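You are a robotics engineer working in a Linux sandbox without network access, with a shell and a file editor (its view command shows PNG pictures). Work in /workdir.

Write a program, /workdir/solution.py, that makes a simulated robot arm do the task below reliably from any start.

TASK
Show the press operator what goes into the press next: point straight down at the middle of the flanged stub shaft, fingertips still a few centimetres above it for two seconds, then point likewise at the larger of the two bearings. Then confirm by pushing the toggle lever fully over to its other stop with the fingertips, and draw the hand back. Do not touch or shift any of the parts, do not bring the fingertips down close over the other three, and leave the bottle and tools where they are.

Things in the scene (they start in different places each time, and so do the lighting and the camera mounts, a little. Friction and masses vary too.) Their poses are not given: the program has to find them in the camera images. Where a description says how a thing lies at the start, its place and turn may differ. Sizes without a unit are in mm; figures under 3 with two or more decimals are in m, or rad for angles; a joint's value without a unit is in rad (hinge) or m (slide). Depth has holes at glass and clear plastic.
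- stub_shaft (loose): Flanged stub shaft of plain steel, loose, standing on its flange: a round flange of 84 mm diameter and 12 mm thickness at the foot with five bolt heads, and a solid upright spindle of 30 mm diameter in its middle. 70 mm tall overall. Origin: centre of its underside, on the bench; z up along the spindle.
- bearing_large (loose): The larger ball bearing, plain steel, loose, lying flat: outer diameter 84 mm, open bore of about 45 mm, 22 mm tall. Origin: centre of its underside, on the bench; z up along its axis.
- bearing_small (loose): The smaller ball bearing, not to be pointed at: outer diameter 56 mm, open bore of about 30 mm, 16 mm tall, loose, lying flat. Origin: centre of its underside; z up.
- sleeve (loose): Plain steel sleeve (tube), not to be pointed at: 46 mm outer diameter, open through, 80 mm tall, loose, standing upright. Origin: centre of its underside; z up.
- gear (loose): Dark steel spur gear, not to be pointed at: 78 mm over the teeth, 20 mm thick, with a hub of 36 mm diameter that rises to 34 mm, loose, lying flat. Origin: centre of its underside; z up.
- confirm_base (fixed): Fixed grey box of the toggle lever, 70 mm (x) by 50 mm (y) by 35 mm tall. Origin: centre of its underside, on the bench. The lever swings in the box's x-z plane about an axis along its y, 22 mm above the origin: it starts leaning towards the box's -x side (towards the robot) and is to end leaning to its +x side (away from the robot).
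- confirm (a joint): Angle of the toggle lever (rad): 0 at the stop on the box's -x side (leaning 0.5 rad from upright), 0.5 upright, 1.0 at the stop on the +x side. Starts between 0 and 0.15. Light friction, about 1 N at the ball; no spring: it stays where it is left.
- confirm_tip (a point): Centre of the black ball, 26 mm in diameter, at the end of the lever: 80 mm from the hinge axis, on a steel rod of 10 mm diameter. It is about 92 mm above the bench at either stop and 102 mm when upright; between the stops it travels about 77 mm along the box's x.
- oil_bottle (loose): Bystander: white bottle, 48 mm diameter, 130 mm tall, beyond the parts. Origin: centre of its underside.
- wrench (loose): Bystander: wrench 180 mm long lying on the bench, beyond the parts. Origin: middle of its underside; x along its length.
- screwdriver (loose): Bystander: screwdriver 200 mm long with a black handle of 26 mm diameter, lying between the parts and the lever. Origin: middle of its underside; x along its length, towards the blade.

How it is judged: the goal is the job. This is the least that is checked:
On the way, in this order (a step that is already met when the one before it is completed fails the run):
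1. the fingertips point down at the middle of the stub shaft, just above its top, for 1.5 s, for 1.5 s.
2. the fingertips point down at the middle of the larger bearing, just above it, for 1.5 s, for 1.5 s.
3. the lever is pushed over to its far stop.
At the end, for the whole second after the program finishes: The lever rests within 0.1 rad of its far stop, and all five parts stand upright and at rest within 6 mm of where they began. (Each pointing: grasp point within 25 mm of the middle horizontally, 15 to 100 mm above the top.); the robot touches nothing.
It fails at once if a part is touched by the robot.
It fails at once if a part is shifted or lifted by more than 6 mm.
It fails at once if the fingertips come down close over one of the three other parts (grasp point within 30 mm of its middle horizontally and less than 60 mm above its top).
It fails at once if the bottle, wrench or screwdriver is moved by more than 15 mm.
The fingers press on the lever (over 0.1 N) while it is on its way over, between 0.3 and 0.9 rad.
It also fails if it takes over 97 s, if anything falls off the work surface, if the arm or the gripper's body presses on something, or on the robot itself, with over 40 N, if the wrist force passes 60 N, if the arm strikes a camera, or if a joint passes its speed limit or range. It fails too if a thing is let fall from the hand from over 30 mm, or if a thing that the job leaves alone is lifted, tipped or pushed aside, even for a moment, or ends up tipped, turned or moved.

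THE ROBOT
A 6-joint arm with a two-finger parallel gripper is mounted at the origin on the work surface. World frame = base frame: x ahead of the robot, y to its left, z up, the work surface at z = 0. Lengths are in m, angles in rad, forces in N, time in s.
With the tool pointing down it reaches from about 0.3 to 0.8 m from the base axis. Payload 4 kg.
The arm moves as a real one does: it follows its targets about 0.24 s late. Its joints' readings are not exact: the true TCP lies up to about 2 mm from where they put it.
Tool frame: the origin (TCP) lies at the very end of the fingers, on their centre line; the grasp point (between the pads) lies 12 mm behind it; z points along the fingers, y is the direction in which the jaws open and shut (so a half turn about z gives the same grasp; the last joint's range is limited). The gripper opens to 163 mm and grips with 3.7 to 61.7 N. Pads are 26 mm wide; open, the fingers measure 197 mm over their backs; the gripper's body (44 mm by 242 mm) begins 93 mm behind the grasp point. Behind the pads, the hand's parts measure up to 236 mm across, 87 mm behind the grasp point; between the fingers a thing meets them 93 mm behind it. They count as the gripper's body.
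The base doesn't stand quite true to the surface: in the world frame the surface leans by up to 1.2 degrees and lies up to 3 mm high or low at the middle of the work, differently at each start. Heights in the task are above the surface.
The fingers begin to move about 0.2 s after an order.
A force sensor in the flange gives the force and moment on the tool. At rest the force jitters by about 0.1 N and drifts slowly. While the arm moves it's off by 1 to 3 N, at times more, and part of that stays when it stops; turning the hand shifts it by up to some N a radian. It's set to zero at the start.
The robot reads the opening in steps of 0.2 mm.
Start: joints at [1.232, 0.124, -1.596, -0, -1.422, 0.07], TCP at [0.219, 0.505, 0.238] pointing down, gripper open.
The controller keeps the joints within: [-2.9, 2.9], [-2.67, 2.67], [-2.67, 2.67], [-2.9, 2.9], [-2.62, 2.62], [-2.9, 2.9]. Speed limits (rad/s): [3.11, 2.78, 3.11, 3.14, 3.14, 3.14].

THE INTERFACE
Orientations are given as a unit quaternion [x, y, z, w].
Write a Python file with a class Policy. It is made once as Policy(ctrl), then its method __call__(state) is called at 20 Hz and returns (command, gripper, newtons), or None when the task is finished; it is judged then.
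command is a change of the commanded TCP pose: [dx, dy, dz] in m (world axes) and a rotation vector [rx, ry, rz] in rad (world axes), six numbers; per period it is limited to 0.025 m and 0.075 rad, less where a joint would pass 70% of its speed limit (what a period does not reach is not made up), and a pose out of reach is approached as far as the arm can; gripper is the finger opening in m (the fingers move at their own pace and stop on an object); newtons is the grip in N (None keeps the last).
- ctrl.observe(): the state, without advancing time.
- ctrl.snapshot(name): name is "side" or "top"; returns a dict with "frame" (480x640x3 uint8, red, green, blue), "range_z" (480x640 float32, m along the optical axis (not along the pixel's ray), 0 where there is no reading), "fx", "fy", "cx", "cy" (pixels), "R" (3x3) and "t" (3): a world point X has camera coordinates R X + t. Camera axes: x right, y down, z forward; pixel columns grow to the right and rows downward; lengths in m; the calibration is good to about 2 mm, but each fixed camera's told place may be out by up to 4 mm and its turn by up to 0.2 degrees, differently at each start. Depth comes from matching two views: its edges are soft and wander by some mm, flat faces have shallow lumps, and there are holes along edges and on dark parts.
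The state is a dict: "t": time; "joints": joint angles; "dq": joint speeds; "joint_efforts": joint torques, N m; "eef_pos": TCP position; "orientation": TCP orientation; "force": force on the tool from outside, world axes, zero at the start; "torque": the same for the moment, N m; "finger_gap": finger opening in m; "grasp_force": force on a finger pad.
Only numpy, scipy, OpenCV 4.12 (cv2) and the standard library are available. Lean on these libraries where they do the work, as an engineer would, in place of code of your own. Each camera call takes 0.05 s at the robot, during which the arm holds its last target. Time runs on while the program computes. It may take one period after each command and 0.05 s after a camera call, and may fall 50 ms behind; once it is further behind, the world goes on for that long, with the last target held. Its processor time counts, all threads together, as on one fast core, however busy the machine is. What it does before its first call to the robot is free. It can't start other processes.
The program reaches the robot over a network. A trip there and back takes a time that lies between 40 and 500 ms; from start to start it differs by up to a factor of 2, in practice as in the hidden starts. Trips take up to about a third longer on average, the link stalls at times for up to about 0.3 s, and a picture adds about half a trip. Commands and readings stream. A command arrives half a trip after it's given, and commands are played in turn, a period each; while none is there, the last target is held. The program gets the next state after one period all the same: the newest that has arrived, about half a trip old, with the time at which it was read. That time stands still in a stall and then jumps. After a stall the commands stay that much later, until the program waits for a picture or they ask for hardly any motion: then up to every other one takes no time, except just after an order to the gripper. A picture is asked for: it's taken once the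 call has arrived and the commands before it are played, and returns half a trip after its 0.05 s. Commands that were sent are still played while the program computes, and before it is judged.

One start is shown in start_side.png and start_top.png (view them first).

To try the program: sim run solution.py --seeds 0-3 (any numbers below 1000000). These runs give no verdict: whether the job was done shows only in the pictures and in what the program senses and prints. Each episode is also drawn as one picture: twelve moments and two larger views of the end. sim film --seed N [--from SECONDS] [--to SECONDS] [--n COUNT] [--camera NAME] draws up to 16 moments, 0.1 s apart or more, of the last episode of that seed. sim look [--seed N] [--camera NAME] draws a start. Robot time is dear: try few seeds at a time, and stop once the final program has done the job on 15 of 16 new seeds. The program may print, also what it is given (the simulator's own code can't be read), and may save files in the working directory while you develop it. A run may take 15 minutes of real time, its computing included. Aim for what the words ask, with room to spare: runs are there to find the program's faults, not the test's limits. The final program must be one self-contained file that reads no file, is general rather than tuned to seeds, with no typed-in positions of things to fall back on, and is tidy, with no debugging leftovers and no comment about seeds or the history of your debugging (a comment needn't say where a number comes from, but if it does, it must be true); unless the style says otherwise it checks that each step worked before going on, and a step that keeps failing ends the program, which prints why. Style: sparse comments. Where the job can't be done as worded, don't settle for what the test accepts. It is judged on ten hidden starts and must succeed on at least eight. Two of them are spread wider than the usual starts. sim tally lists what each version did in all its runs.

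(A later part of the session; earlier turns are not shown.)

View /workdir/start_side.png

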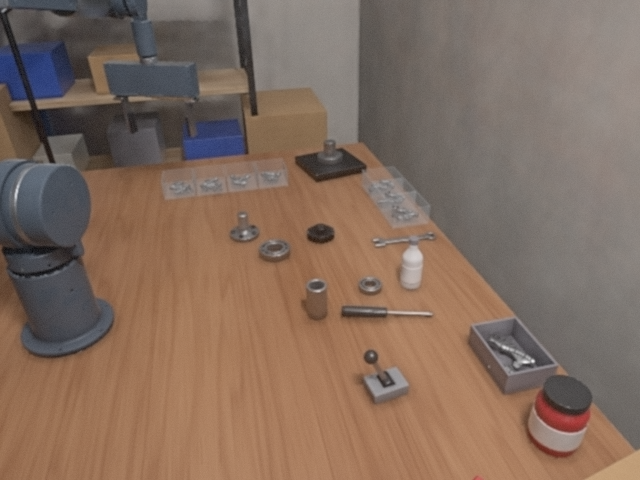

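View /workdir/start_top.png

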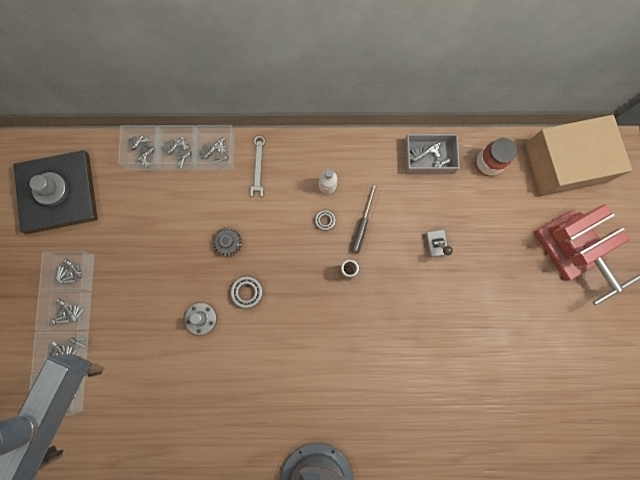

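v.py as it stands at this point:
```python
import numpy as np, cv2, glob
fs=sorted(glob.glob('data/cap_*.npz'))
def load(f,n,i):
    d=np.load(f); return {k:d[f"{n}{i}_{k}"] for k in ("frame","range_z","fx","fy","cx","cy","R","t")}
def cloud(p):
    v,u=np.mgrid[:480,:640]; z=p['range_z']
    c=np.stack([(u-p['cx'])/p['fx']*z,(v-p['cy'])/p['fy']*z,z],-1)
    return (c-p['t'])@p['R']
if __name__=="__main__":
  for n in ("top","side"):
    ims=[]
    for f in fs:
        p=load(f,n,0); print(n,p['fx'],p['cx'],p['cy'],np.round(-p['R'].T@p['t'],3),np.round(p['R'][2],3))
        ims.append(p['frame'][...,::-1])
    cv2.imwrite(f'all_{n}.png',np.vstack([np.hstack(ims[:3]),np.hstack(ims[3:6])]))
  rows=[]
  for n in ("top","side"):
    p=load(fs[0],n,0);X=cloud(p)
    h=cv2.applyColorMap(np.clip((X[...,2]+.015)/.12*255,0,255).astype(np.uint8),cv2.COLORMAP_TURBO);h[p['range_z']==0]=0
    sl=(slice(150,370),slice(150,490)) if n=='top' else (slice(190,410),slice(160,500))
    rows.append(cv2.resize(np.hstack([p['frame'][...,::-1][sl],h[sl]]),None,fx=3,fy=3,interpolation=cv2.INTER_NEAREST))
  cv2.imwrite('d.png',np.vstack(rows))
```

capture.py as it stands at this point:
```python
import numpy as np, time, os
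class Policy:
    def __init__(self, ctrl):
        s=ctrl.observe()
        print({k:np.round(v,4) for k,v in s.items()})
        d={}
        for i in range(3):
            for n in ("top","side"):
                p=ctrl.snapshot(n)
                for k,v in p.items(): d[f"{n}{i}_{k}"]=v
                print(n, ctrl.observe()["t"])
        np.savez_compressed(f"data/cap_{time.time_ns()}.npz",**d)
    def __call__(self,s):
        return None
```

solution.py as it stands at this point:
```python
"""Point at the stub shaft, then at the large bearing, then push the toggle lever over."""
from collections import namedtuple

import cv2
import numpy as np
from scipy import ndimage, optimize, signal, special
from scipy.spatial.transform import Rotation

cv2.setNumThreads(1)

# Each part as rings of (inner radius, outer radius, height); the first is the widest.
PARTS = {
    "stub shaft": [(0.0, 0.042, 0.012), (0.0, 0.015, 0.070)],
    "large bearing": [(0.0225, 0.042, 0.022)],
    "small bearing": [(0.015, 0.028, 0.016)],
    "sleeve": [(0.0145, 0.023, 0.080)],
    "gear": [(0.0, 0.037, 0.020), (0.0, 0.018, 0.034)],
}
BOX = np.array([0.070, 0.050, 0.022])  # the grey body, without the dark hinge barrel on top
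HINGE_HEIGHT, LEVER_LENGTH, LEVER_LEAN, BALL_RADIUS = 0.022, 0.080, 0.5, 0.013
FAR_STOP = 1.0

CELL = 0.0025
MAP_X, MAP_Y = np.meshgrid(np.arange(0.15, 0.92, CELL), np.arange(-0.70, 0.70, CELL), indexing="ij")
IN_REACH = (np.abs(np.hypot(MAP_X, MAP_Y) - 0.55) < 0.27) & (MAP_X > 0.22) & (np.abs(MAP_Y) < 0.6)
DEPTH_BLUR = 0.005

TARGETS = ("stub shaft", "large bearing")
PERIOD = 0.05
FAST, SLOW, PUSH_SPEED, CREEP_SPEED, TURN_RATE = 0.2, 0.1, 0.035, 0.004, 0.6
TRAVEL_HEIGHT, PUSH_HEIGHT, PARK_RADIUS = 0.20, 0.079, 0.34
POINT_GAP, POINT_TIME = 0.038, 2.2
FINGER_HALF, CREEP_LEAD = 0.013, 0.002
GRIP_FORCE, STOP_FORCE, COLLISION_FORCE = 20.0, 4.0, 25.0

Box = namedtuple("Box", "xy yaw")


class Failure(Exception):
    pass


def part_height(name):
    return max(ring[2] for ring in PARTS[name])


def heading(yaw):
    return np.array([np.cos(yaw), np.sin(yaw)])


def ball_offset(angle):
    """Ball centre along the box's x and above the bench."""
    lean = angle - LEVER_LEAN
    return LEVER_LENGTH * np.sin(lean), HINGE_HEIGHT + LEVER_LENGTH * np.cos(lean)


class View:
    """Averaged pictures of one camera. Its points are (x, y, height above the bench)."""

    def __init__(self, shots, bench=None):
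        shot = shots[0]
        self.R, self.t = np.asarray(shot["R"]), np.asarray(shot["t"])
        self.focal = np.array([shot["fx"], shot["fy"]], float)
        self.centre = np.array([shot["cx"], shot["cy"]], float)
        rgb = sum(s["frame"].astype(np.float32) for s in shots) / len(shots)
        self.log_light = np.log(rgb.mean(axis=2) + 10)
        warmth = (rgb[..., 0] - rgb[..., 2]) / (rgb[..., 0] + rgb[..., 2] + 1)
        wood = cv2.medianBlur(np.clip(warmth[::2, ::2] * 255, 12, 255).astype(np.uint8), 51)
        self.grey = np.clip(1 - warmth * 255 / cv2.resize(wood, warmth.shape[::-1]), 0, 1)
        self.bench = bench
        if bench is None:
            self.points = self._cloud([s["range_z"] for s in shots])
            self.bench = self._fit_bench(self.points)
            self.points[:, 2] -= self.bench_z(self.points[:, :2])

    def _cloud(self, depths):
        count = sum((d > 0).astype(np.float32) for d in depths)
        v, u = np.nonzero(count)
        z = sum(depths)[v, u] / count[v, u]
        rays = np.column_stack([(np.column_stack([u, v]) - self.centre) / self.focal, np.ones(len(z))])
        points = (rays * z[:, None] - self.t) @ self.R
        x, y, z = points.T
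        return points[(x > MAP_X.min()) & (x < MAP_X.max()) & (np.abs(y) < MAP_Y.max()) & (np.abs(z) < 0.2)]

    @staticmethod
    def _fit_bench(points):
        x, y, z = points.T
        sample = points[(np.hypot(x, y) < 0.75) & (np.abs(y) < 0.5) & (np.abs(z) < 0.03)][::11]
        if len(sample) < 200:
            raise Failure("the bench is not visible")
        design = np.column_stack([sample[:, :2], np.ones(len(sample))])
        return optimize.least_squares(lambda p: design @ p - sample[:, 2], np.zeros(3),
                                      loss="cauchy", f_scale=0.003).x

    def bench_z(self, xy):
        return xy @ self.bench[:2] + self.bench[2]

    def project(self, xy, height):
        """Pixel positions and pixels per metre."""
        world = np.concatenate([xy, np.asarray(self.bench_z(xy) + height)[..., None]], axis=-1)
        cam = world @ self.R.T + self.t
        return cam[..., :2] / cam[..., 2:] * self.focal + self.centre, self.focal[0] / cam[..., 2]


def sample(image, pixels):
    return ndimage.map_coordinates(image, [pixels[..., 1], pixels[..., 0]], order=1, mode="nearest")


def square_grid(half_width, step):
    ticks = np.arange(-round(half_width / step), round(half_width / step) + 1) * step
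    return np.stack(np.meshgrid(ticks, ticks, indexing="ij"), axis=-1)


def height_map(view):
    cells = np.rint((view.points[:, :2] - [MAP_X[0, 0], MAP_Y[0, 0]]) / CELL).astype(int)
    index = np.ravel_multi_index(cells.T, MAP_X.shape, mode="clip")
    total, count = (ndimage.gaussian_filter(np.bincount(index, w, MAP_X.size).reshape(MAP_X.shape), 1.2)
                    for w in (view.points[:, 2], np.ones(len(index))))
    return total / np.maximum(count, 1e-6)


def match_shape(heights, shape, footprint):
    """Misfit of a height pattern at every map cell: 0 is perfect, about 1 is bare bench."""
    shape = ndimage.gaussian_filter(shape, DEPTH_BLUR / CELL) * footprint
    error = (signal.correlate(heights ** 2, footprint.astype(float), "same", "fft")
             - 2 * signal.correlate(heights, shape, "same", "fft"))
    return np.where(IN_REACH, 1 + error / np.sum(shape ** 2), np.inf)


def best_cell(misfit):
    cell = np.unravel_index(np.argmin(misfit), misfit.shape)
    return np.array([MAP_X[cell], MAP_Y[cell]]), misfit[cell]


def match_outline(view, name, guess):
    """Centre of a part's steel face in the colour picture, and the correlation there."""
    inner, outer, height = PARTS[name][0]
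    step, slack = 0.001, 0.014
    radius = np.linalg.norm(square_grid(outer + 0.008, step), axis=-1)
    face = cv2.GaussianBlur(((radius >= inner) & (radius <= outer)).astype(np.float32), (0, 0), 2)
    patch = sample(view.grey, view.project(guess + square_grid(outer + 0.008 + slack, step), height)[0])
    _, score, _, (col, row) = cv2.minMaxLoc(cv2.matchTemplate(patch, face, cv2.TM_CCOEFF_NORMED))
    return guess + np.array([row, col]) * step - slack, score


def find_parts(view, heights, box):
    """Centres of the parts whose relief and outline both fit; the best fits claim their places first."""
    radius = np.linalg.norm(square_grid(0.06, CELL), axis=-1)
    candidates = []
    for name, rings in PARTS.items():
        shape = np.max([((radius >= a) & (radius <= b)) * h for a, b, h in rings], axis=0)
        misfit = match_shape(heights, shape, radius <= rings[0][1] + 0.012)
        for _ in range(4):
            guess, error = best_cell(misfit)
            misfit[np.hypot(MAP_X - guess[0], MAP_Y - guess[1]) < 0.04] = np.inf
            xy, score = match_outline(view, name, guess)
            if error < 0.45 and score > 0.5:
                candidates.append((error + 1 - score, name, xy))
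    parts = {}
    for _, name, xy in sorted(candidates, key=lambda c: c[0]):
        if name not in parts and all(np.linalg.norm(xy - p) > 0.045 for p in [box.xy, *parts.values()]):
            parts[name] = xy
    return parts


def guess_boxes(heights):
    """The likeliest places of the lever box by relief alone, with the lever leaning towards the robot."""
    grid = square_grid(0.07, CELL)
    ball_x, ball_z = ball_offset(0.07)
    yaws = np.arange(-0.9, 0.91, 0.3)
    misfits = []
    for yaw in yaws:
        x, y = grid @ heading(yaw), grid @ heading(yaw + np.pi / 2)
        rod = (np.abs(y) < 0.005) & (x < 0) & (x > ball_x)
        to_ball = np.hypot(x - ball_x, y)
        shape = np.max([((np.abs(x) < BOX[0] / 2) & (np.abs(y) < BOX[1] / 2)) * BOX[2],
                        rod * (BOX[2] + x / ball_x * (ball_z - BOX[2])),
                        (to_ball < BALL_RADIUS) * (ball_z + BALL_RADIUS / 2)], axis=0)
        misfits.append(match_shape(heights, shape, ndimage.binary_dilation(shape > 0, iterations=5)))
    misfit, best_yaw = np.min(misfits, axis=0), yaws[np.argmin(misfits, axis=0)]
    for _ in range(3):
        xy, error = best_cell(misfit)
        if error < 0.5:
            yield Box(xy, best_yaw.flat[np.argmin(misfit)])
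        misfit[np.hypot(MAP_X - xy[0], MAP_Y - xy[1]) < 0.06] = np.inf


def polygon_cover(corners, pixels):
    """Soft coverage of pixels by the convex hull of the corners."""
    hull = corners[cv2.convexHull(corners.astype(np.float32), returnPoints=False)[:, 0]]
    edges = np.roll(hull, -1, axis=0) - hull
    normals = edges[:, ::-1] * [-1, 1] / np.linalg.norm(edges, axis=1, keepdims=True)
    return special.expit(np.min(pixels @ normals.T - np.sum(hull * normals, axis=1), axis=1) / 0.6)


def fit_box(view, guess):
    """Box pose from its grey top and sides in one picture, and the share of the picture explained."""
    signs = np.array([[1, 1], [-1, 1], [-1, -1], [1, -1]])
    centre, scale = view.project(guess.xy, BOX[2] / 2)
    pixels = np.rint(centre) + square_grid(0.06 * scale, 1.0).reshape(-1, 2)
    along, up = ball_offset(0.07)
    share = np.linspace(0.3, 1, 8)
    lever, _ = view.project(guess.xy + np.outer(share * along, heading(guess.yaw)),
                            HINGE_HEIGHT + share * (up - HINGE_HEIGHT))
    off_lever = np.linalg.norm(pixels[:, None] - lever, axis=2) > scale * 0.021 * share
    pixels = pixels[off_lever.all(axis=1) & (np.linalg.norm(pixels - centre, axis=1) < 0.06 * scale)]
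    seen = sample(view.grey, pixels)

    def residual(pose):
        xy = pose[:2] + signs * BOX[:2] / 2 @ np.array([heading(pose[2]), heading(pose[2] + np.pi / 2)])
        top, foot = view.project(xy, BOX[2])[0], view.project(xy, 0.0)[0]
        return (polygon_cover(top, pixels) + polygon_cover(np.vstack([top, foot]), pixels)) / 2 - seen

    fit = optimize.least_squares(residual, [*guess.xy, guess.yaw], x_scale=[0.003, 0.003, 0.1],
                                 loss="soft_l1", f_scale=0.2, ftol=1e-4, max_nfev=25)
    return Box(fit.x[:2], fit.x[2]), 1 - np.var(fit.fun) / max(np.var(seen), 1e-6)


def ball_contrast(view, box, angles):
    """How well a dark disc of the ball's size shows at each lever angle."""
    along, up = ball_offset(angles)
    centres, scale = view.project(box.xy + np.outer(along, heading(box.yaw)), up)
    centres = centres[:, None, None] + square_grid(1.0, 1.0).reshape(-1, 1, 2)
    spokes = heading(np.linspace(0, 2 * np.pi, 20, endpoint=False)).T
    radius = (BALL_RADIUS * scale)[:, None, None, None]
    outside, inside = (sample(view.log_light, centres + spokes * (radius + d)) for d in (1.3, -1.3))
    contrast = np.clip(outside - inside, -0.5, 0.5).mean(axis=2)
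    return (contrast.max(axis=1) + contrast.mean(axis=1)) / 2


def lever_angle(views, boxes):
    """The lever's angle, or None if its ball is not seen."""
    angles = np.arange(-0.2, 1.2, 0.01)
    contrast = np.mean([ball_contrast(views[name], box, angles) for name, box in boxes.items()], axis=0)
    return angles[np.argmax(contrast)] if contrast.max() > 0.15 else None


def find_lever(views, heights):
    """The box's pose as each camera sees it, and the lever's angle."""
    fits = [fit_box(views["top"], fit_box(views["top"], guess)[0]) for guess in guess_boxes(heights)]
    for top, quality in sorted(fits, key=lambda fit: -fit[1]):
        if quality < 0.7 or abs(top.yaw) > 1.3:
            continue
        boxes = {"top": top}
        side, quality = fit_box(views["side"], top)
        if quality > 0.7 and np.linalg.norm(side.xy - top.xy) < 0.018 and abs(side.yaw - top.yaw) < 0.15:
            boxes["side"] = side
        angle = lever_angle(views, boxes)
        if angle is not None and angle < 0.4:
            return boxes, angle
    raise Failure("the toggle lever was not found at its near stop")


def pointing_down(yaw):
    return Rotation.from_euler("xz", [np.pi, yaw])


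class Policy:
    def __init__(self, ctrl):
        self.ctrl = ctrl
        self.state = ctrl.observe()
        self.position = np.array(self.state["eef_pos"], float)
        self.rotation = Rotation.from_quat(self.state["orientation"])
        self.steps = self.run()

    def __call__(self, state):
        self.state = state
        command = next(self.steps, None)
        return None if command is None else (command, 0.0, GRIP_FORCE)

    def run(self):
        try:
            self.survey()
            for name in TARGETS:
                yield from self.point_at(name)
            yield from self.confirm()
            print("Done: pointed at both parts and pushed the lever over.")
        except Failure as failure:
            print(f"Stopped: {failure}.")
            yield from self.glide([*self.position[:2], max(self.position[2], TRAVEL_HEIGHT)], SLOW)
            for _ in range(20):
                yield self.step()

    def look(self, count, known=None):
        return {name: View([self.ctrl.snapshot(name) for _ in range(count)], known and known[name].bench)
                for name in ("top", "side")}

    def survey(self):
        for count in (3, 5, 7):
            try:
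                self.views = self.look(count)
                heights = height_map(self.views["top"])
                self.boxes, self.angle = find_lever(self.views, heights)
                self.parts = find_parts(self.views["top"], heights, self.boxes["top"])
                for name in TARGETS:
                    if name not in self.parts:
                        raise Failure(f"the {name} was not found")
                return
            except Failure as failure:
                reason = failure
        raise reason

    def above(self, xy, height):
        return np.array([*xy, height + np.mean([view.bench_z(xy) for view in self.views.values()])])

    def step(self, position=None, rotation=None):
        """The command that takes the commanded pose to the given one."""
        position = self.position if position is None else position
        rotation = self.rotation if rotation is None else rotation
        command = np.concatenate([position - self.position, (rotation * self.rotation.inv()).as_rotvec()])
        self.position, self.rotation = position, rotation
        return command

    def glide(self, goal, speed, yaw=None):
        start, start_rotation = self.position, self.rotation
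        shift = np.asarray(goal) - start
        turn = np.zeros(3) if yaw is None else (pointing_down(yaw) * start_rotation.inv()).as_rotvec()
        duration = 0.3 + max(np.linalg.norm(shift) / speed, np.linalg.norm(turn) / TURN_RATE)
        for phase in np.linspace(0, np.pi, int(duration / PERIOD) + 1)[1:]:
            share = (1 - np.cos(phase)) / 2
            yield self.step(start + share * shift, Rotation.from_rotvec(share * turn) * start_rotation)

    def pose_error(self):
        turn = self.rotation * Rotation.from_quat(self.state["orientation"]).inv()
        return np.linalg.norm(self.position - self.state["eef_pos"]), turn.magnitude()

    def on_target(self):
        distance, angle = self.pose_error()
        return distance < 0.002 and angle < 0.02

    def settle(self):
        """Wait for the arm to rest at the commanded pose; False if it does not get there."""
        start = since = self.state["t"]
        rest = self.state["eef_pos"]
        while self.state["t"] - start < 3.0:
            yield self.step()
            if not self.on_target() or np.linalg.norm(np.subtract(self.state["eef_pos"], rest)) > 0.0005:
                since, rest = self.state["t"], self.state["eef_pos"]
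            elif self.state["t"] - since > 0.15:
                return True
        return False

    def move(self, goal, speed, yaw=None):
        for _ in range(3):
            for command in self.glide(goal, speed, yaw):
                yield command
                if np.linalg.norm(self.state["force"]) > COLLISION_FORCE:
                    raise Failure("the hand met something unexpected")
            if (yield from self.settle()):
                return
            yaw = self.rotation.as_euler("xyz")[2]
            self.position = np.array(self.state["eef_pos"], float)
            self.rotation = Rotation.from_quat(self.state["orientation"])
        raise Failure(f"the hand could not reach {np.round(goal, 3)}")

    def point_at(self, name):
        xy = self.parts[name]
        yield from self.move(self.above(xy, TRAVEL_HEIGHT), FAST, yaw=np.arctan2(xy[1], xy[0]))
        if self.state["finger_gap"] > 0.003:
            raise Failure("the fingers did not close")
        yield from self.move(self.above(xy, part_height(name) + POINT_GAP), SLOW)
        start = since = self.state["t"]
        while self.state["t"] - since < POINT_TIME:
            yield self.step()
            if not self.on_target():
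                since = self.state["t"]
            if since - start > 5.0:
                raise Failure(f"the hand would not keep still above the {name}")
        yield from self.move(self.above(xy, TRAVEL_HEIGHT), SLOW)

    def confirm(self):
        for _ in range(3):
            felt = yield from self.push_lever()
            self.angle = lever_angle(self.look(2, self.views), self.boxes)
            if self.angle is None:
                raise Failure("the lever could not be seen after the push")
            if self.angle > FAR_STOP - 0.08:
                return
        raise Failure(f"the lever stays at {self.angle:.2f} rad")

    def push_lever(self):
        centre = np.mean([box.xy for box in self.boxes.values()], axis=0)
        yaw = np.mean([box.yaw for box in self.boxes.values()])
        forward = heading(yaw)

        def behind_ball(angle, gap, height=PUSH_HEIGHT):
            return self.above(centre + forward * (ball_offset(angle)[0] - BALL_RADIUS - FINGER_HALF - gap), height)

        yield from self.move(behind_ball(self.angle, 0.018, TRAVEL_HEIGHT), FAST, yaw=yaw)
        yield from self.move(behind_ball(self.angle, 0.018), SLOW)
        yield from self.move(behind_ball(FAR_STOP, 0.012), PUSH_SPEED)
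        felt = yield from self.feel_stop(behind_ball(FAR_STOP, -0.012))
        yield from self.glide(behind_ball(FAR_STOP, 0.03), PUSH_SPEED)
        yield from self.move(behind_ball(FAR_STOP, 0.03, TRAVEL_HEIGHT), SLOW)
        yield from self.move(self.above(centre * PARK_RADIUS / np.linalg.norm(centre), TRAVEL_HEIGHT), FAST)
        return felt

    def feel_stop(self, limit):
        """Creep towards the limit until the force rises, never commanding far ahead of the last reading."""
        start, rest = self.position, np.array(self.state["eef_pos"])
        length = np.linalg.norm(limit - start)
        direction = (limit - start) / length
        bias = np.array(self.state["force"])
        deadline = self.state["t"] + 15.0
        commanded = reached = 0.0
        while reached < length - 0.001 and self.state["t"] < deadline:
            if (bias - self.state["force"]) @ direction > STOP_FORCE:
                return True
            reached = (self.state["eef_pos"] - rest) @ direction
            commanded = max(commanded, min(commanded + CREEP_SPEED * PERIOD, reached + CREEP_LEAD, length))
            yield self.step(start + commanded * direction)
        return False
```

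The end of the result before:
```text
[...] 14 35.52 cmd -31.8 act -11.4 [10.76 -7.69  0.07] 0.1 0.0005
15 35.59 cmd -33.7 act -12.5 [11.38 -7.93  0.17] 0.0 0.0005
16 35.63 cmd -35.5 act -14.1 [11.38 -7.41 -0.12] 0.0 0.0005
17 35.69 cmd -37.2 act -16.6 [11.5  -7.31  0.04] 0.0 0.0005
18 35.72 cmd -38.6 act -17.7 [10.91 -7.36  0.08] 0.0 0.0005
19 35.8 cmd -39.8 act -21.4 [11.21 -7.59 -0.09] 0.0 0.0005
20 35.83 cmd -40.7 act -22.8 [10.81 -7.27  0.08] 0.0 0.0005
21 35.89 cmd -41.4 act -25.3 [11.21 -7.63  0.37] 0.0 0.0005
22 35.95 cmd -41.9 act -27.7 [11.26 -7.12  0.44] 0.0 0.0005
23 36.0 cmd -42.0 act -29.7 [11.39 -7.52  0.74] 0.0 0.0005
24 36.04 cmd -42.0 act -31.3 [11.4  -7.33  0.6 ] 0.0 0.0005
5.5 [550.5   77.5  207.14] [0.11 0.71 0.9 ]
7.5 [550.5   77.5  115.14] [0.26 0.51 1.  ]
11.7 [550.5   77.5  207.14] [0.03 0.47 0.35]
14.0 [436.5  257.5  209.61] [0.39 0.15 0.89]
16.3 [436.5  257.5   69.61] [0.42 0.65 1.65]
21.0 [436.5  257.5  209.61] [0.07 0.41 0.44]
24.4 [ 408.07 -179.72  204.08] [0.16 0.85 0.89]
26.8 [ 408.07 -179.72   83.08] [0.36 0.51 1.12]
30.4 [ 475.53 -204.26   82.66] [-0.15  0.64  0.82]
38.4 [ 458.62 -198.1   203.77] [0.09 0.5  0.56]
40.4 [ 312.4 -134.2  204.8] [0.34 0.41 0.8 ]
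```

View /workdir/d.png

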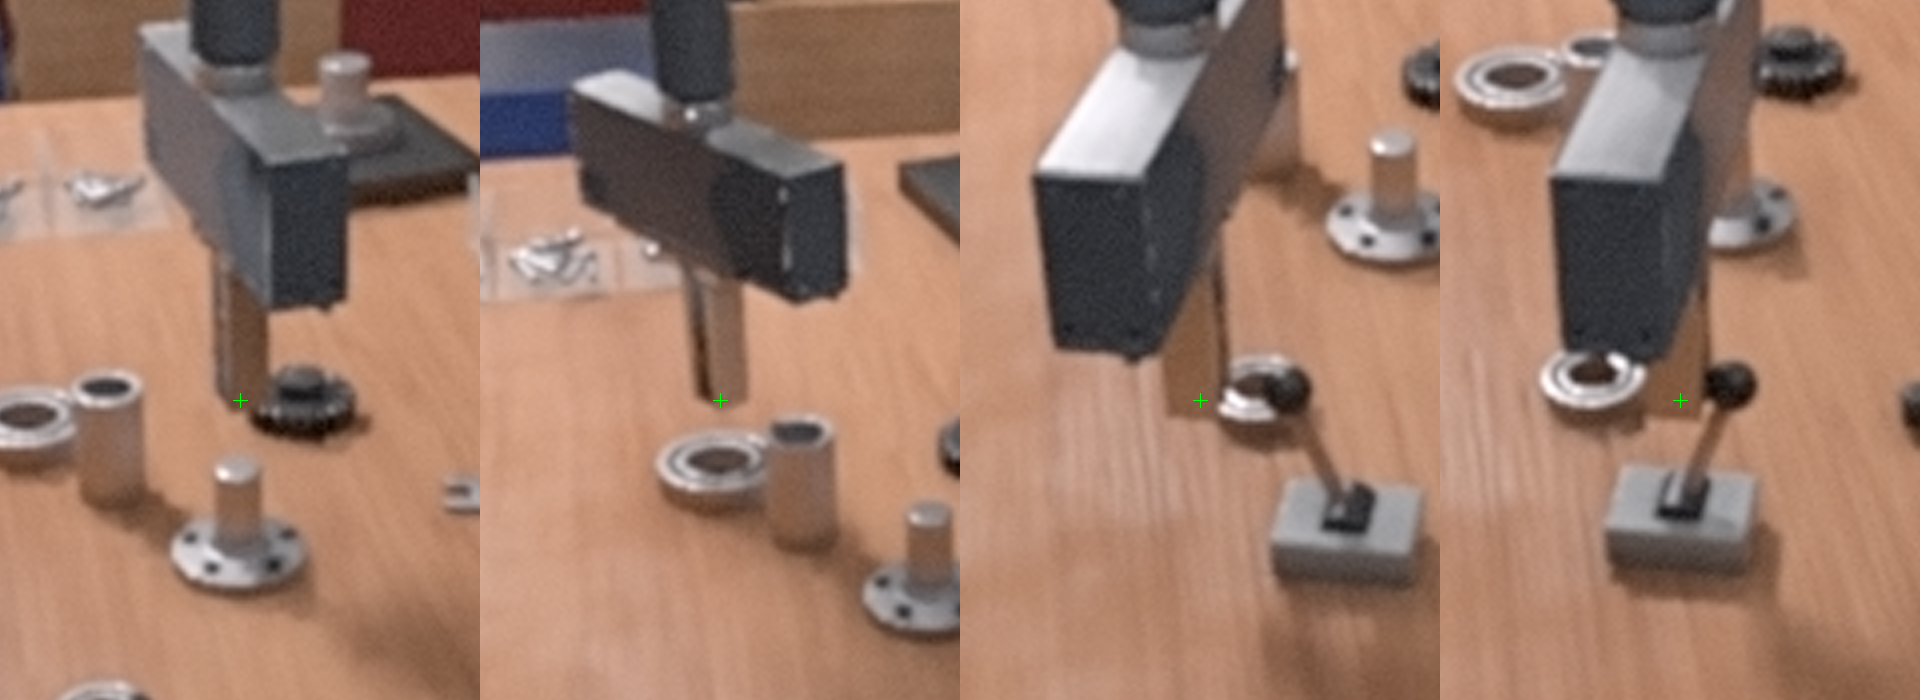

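```bash
cd /workdir; python3 - <<'E'
s=open('solution.py').read()
def rep(a,b):
    global s
    assert s.count(a)==1,a
    s=s.replace(a,b)
rep('''            if error < 0.45 and score > 0.5:
                candidates.append((error + 1 - score, name, xy))''','''            if error < 0.45 and score > 0.65:
                candidates.append((error + 1 - score, name, xy))
            elif error < 0.11:  # glare can wash out the outline
                candidates.append((error + 0.5, name, guess))''')
rep("np.linalg.norm(xy - p) > 0.045","np.linalg.norm(xy - p) > 0.055")
rep('''        return (polygon_cover(top, pixels) + polygon_cover(np.vstack([top, foot]), pixels)) / 2 - seen
''','''        model = polygon_cover(top, pixels) + polygon_cover(np.vstack([top, foot]), pixels)
        return model * (model @ seen) / (model @ model + 1e-6) - seen
''')
rep('''    def pose_error(self):
        turn = self.rotation * Rotation.from_quat(self.state["orientation"]).inv()
        return np.linalg.norm(self.position - self.state["eef_pos"]), turn.magnitude()

    def on_target(self):
        distance, angle = self.pose_error()
        return distance < 0.002 and angle < 0.02
''','''    def on_target(self):
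        turn = self.rotation * Rotation.from_quat(self.state["orientation"]).inv()
        return np.linalg.norm(self.position - self.state["eef_pos"]) < 0.004 and turn.magnitude() < 0.025
''')
rep('''        for _ in range(3):
            for command in self.glide(goal, speed, yaw):
                yield command
                if np.linalg.norm(self.state["force"]) > COLLISION_FORCE:
''','''        bias, start_rotation = np.array(self.state["force"]), self.rotation
        for _ in range(3):
            for command in self.glide(goal, speed, yaw):
                yield command
                # Turning the hand shifts the force reading.
                allowed = COLLISION_FORCE * (1 + (self.rotation * start_rotation.inv()).magnitude())
                if np.linalg.norm(self.state["force"] - bias) > allowed:
''')
rep("20.0, 4.0, 25.0","20.0, 4.0, 18.0")
rep('''        for _ in range(3):
            felt = yield''','''        for _ in range(2):
            felt = yield''')
rep("if self.angle > FAR_STOP - 0.08:","if self.angle > FAR_STOP - (0.09 if felt else 0.03):")
rep('''        yield from self.move(behind_ball(self.angle, 0.018, TRAVEL_HEIGHT), FAST, yaw=yaw)
        yield from self.move(behind_ball(self.angle, 0.018), SLOW)
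''','''        start = behind_ball(min(self.angle, FAR_STOP), 0.02)
        for name, xy in self.parts.items():
            if np.linalg.norm(xy - start[:2]) < 0.045 and part_height(name) > PUSH_HEIGHT - 0.05:
                raise Failure(f"the {name} is in the way of the push")
        yield from self.move(self.above(start[:2], TRAVEL_HEIGHT), FAST, yaw=yaw)
        yield from self.move(start, SLOW)
''')
rep('''        deadline = self.state["t"] + 15.0
        commanded = reached = 0.0
        while reached < length - 0.001 and self.state["t"] < deadline:
            if (bias - self.state["force"]) @ direction > STOP_FORCE:
                return True
            reached = (self.state["eef_pos"] - rest) @ direction
''','''        commanded = progress = 0.0
        since = self.state["t"]
        while self.state["t"] - since < 2.5:
            if (bias - self.state["force"]) @ direction > STOP_FORCE:
                return True
            reached = (self.state["eef_pos"] - rest) @ direction
            if reached > progress + 0.0005:
                progress, since = reached, self.state["t"]
''')
open('solution.py','w').write(s)
E
python3 - <<'E'
s=open('/workdir/solution.py').read()
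s+='''
class Policy(Policy):
    def run(self):
        np.set_printoptions(precision=3,suppress=True)
        for r,z in ((.72,.21),(.76,.21),(.79,.21),(.82,.21),(.82,.16),(.5,.21),(.27,.21)):
            g=[r*np.cos(.5),r*np.sin(.5),z]
            yield from self.glide(g,.15,.5)
            ok=yield from self.settle()
            print(r,z,ok,(self.state['eef_pos']-g)*1e3,self.state['joints'],self.state['force'])
            if not ok: self.position=np.array(self.state['eef_pos'])
'''
open('/workdir/reach.py','w').write(s)
E
sim run reach.py --seeds 1
cat > capture.py <<'E'
import numpy as np, time
class Policy:
    def __init__(self, ctrl):
        d={}
        for i in range(2):
            for n in ("top","side"):
                for k,v in ctrl.snapshot(n).items(): d[f"{n}{i}_{k}"]=v
        np.savez(f"data/cap_{time.time_ns()}.npz",**d)
    def __call__(self,s):
        return None
E
sim run capture.py --seeds 10-33 | grep -c ran
```

```bash
cd /workdir; cat > t4.py <<'E'
from v import *
import solution as P
np.set_printoptions(precision=3,suppress=True,legacy='1.25',linewidth=200)
tiles=[]
for k,f in enumerate(fs):
    sh={n:[load(f,n,i) for i in range(2)] for n in ('top','side')}
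    V={n:P.View(s) for n,s in sh.items()}
    h=P.height_map(V['top'])
    q=[round(P.fit_box(V['top'],P.fit_box(V['top'],g)[0])[1],2) for g in P.guess_boxes(h)]
    b,a=P.find_lever(V,h);parts=P.find_parts(V['top'],h,b['top'])
    s,qs=P.fit_box(V['side'],b['top'])
    ang=np.arange(-.2,1.2,.01);c=np.mean([P.ball_contrast(V[n],x,ang) for n,x in b.items()],0)
    print(k,len(parts),'box',b['top'].xy,round(b['top'].yaw,2),q,'side',len(b),round(qs,2),(s.xy-b['top'].xy)*1e3,round(s.yaw-b['top'].yaw,2),'a',round(a,2),round(c.max(),2),round(c[abs(ang-a)>.25].max(),2),[(parts[n],round(P.match_outline(V['top'],n,parts[n])[1],2)) for n in P.TARGETS],round(1e3*(V['top'].bench_z(s.xy)-V['side'].bench_z(s.xy))))
    im=sh['top'][0]['frame'][...,::-1].copy()
    for n,xy in parts.items():
        uv=V['top'].project(xy,P.PARTS[n][0][2])[0]
        col={'stub shaft':(0,255,0),'large bearing':(255,0,0)}.get(n,(0,0,255))
        cv2.circle(im,tuple(np.rint(uv).astype(int)),21 if n in P.TARGETS else 2,col,1)
    x,z=P.ball_offset(a);uv=V['top'].project(b['top'].xy+x*P.heading(b['top'].yaw),z)[0];cv2.circle(im,tuple(np.rint(uv).astype(int)),7,(0,255,255),1)
    tiles.append(im[130:350,120:520])
while len(tiles)%5: tiles.append(tiles[0]*0)
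cv2.imwrite('d.png',np.vstack([np.hstack(tiles[i:i+5]) for i in range(0,len(tiles),5)]))
E
OMP_NUM_THREADS=1 python3 t4.py
```

View /workdir/d.png

```text
seed 1: ran (17.16 s)
  peaks (forces smoothed over 0.04 s; joint_speed as a share of its limit): {'wrist_N': 0.69, 'joint_speed': 0.26}
  printed:
    0.72 0.21 True [-0.187  0.717  1.169] [ 0.555  0.62  -1.026  0.    -1.493  0.054] [-4.132 -0.612 -0.596]
    0.76 0.21 True [0.037 0.464 0.816] [ 0.551  0.76  -0.824  0.    -1.556  0.051] [-4.148 -1.09   0.417]
    0.79 0.21 True [0.056 0.354 1.507] [ 0.549  0.883 -0.635  0.    -1.621  0.049] [-4.133 -1.117  0.242]
    0.82 0.21 True [0.107 0.449 0.82 ] [ 0.547  1.058 -0.359  0.    -1.724  0.047] [-4.001 -1.078  0.412]
    0.82 0.16 True [0.254 0.525 0.986] [ 0.547  1.027 -0.507  0.    -1.606  0.047] [-3.866 -1.023  0.728]
    0.5 0.21 True [0.312 0.574 0.693] [ 0.578  0.001 -1.78   0.    -1.359  0.078] [-3.73  -0.824  0.271]
    0.27 0.21 True [0.352 0.448 0.67 ] [ 0.645 -0.732 -2.329 -0.    -1.543  0.145] [-3.532 -1.03  -0.155]
seed 1 drawn, picture: /workdir/pics/film_8_1.png
1 run
24
```

```text
0 5 box [ 0.477 -0.203] -0.34 [0.98, 0.67, 0.77] side 2 0.94 [-4.125 -1.824] -0.02 a 0.15 0.35 0.06 [(array([0.551, 0.078]), 0.99), (array([0.437, 0.257]), 0.98)] 5
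1 5 box [ 0.442 -0.353] 0.23 [0.98, 0.71, 0.72] side 2 0.96 [ 3.756 -7.345] 0.01 a 0.09 0.41 0.04 [(array([ 0.536, -0.123]), 0.99), (array([0.556, 0.391]), 0.99)] 7
2 5 box [ 0.446 -0.315] -0.06 [0.99, 0.72, 0.75] side 2 0.95 [0.712 4.197] 0.0 a 0.04 0.39 0.05 [(array([0.457, 0.292]), 0.99), (array([ 0.497, -0.145]), 0.98)] 10
3 5 box [ 0.468 -0.391] 0.21 [0.98, 0.51, 0.75] side 2 0.96 [-0.18   2.616] 0.03 a 0.05 0.41 0.06 [(array([0.453, 0.245]), 0.99), (array([0.62 , 0.124]), 0.98)] 6
4 5 box [ 0.557 -0.418] -0.23 [0.99, 0.71, 0.78] side 2 0.95 [ 1.715 -1.334] 0.04 a 0.04 0.4 0.04 [(array([0.593, 0.327]), 0.99), (array([0.552, 0.127]), 0.98)] -1
5 5 box [ 0.536 -0.417] 0.26 [0.54, 0.97, 0.81] side 2 0.94 [3.236 0.861] -0.01 a 0.15 0.43 0.05 [(array([0.584, 0.203]), 0.99), (array([ 0.593, -0.003]), 0.98)] 9
6 5 box [ 0.47  -0.234] -0.4 [0.98, 0.73, 0.74] side 2 0.89 [-1.527  6.458] 0.01 a 0.05 0.34 0.08 [(array([0.542, 0.424]), 0.99), (array([0.57 , 0.096]), 0.98)] -7
7 5 box [ 0.432 -0.207] -0.09 [0.98, 0.64, 0.77] side 2 0.92 [4.692 1.111] -0.01 a 0.12 0.29 0.06 [(array([0.493, 0.034]), 0.99), (array([0.57 , 0.346]), 0.98)] -1
8 5 box [ 0.485 -0.25 ] 0.62 [0.98, 0.52, 0.66] side 2 0.96 [-4.596 -0.932] -0.02 a 0.05 0.44 0.08 [(array([ 0.407, -0.122]), 0.99), (array([0.717, 0.004]), 0.98)] -5
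9 5 box [ 0.54  -0.361] 0.26 [0.54, 0.97, 0.74] side 2 0.92 [-4.46  -0.764] 0.01 a 0.0 0.43 0.06 [(array([0.671, 0.121]), 0.99), (array([0.555, 0.251]), 0.98)] -4
10 5 box [ 0.594 -0.383] 0.01 [0.96, 0.72, 0.75] side 2 0.95 [1.583 0.164] -0.02 a 0.01 0.42 0.02 [(array([0.511, 0.372]), 0.99), (array([0.549, 0.128]), 0.98)] 4
11 5 box [ 0.605 -0.347] 0.26 [0.67, 0.97, 0.74] side 2 0.96 [4.447 2.675] 0.02 a 0.05 0.38 0.06 [(array([ 0.495, -0.041]), 0.99), (array([0.551, 0.193]), 0.98)] -5
12 5 box [ 0.583 -0.172] 0.44 [0.95, 0.53, 0.49] side 2 0.93 [1.213 4.391] -0.0 a 0.03 0.41 0.19 [(array([0.441, 0.022]), 0.99), (array([0.689, 0.19 ]), 0.98)] 5
13 5 box [ 0.6   -0.269] 0.14 [0.97, 0.62, 0.77] side 2 0.95 [1.614 1.966] -0.02 a 0.1 0.44 0.05 [(array([ 0.462, -0.061]), 0.99), (array([0.602, 0.156]), 0.98)] -4
14 5 box [ 0.525 -0.406] 0.29 [0.75, 0.99, 0.72] side 2 0.96 [-0.613  4.423] -0.0 a 0.07 0.46 0.05 [(array([0.711, 0.003]), 0.99), (array([0.535, 0.115]), 0.99)] -4
15 5 box [ 0.433 -0.227] -0.04 [0.96, 0.54, 0.76] side 2 0.94 [-2.246 -0.491] -0.02 a 0.13 0.46 0.06 [(array([0.533, 0.115]), 0.99), (array([ 0.47 , -0.053]), 0.97)] -5
16 5 box [ 0.491 -0.386] 0.36 [0.62, 0.89, 0.02] side 2 0.96 [0.664 8.378] -0.03 a 0.06 0.41 0.02 [(array([ 0.417, -0.068]), 0.99), (array([ 0.573, -0.115]), 0.99)] 2
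17 5 box [ 0.631 -0.304] -0.2 [0.97, 0.58, 0.72] side 2 0.93 [ -5.927 -11.116] 0.0 a 0.12 0.38 0.08 [(array([0.52 , 0.288]), 0.98), (array([ 0.69 , -0.106]), 0.98)] 6
18 5 box [ 0.473 -0.222] 0.44 [0.99, 0.53, 0.74] side 2 0.93 [0.38  4.585] 0.0 a 0.13 0.41 0.08 [(array([0.51 , 0.013]), 0.99), (array([ 0.625, -0.056]), 0.99)] 8
19 5 box [ 0.495 -0.372] -0.53 [0.98, 0.6, 0.71] side 2 0.96 [-1.161  7.007] -0.01 a 0.1 0.41 0.1 [(array([0.442, 0.291]), 0.99), (array([0.501, 0.098]), 0.99)] 8
20 5 box [ 0.448 -0.3  ] -0.26 [0.96, 0.53, 0.46] side 2 0.95 [2.85  0.154] -0.01 a 0.02 0.37 0.05 [(array([0.52 , 0.061]), 0.99), (array([ 0.546, -0.18 ]), 0.98)] -5
21 5 box [ 0.583 -0.374] 0.38 [0.98, 0.52, 0.72] side 2 0.92 [ 4.933 -6.157] 0.01 a 0.08 0.42 0.07 [(array([0.551, 0.055]), 0.99), (array([0.424, 0.088]), 0.97)] 7
22 5 box [ 0.497 -0.286] 0.01 [0.97, 0.52, 0.67] side 2 0.97 [5.929 5.785] 0.02 a 0.09 0.43 0.06 [(array([0.505, 0.242]), 0.99), (array([ 0.461, -0.078]), 0.99)] 0
23 5 box [ 0.576 -0.264] -0.07 [0.98, 0.53, 0.79] side 2 0.93 [-6.057 10.154] 0.01 a -0.01 0.29 0.16 [(array([0.377, 0.233]), 0.99), (array([0.604, 0.161]), 0.99)] -1
24 5 box [ 0.556 -0.34 ] 0.43 [0.96, 0.57, 0.79] side 2 0.95 [1.673 1.994] -0.01 a 0.01 0.4 0.02 [(array([0.55 , 0.202]), 0.99), (array([0.54 , 0.047]), 0.97)] 2
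25 5 box [ 0.595 -0.17 ] 0.73 [0.96, 0.51, 0.48] side 1 0.63 [-0.738  2.917] 0.02 a 0.09 0.41 0.12 [(array([ 0.537, -0.09 ]), 0.99), (array([0.453, 0.088]), 0.98)] -6
26 5 box [ 0.451 -0.285] -0.36 [0.95, 0.54, 0.65] side 2 0.94 [2.786 3.943] 0.02 a 0.12 0.42 0.06 [(array([ 0.568, -0.002]), 0.99), (array([0.586, 0.209]), 0.97)] 7
27 5 box [ 0.61  -0.369] 0.22 [0.97, 0.63, 0.76] side 2 0.94 [-12.852  -0.651] -0.01 a 0.07 0.43 0.02 [(array([0.607, 0.271]), 0.99), (array([ 0.435, -0.072]), 0.98)] -5
28 5 box [ 0.621 -0.31 ] 0.17 [0.6, 0.99, 0.41] side 2 0.92 [ 2.897 -0.311] 0.01 a -0.01 0.41 0.06 [(array([0.606, 0.123]), 0.99), (array([0.484, 0.428]), 0.96)] -6
29 5 box [ 0.461 -0.382] -0.51 [0.99, 0.57, 0.54] side 2 0.93 [-0.057 -0.585] -0.0 a 0.04 0.4 0.06 [(array([ 0.508, -0.026]), 0.99), (array([0.515, 0.315]), 0.98)] 0
```

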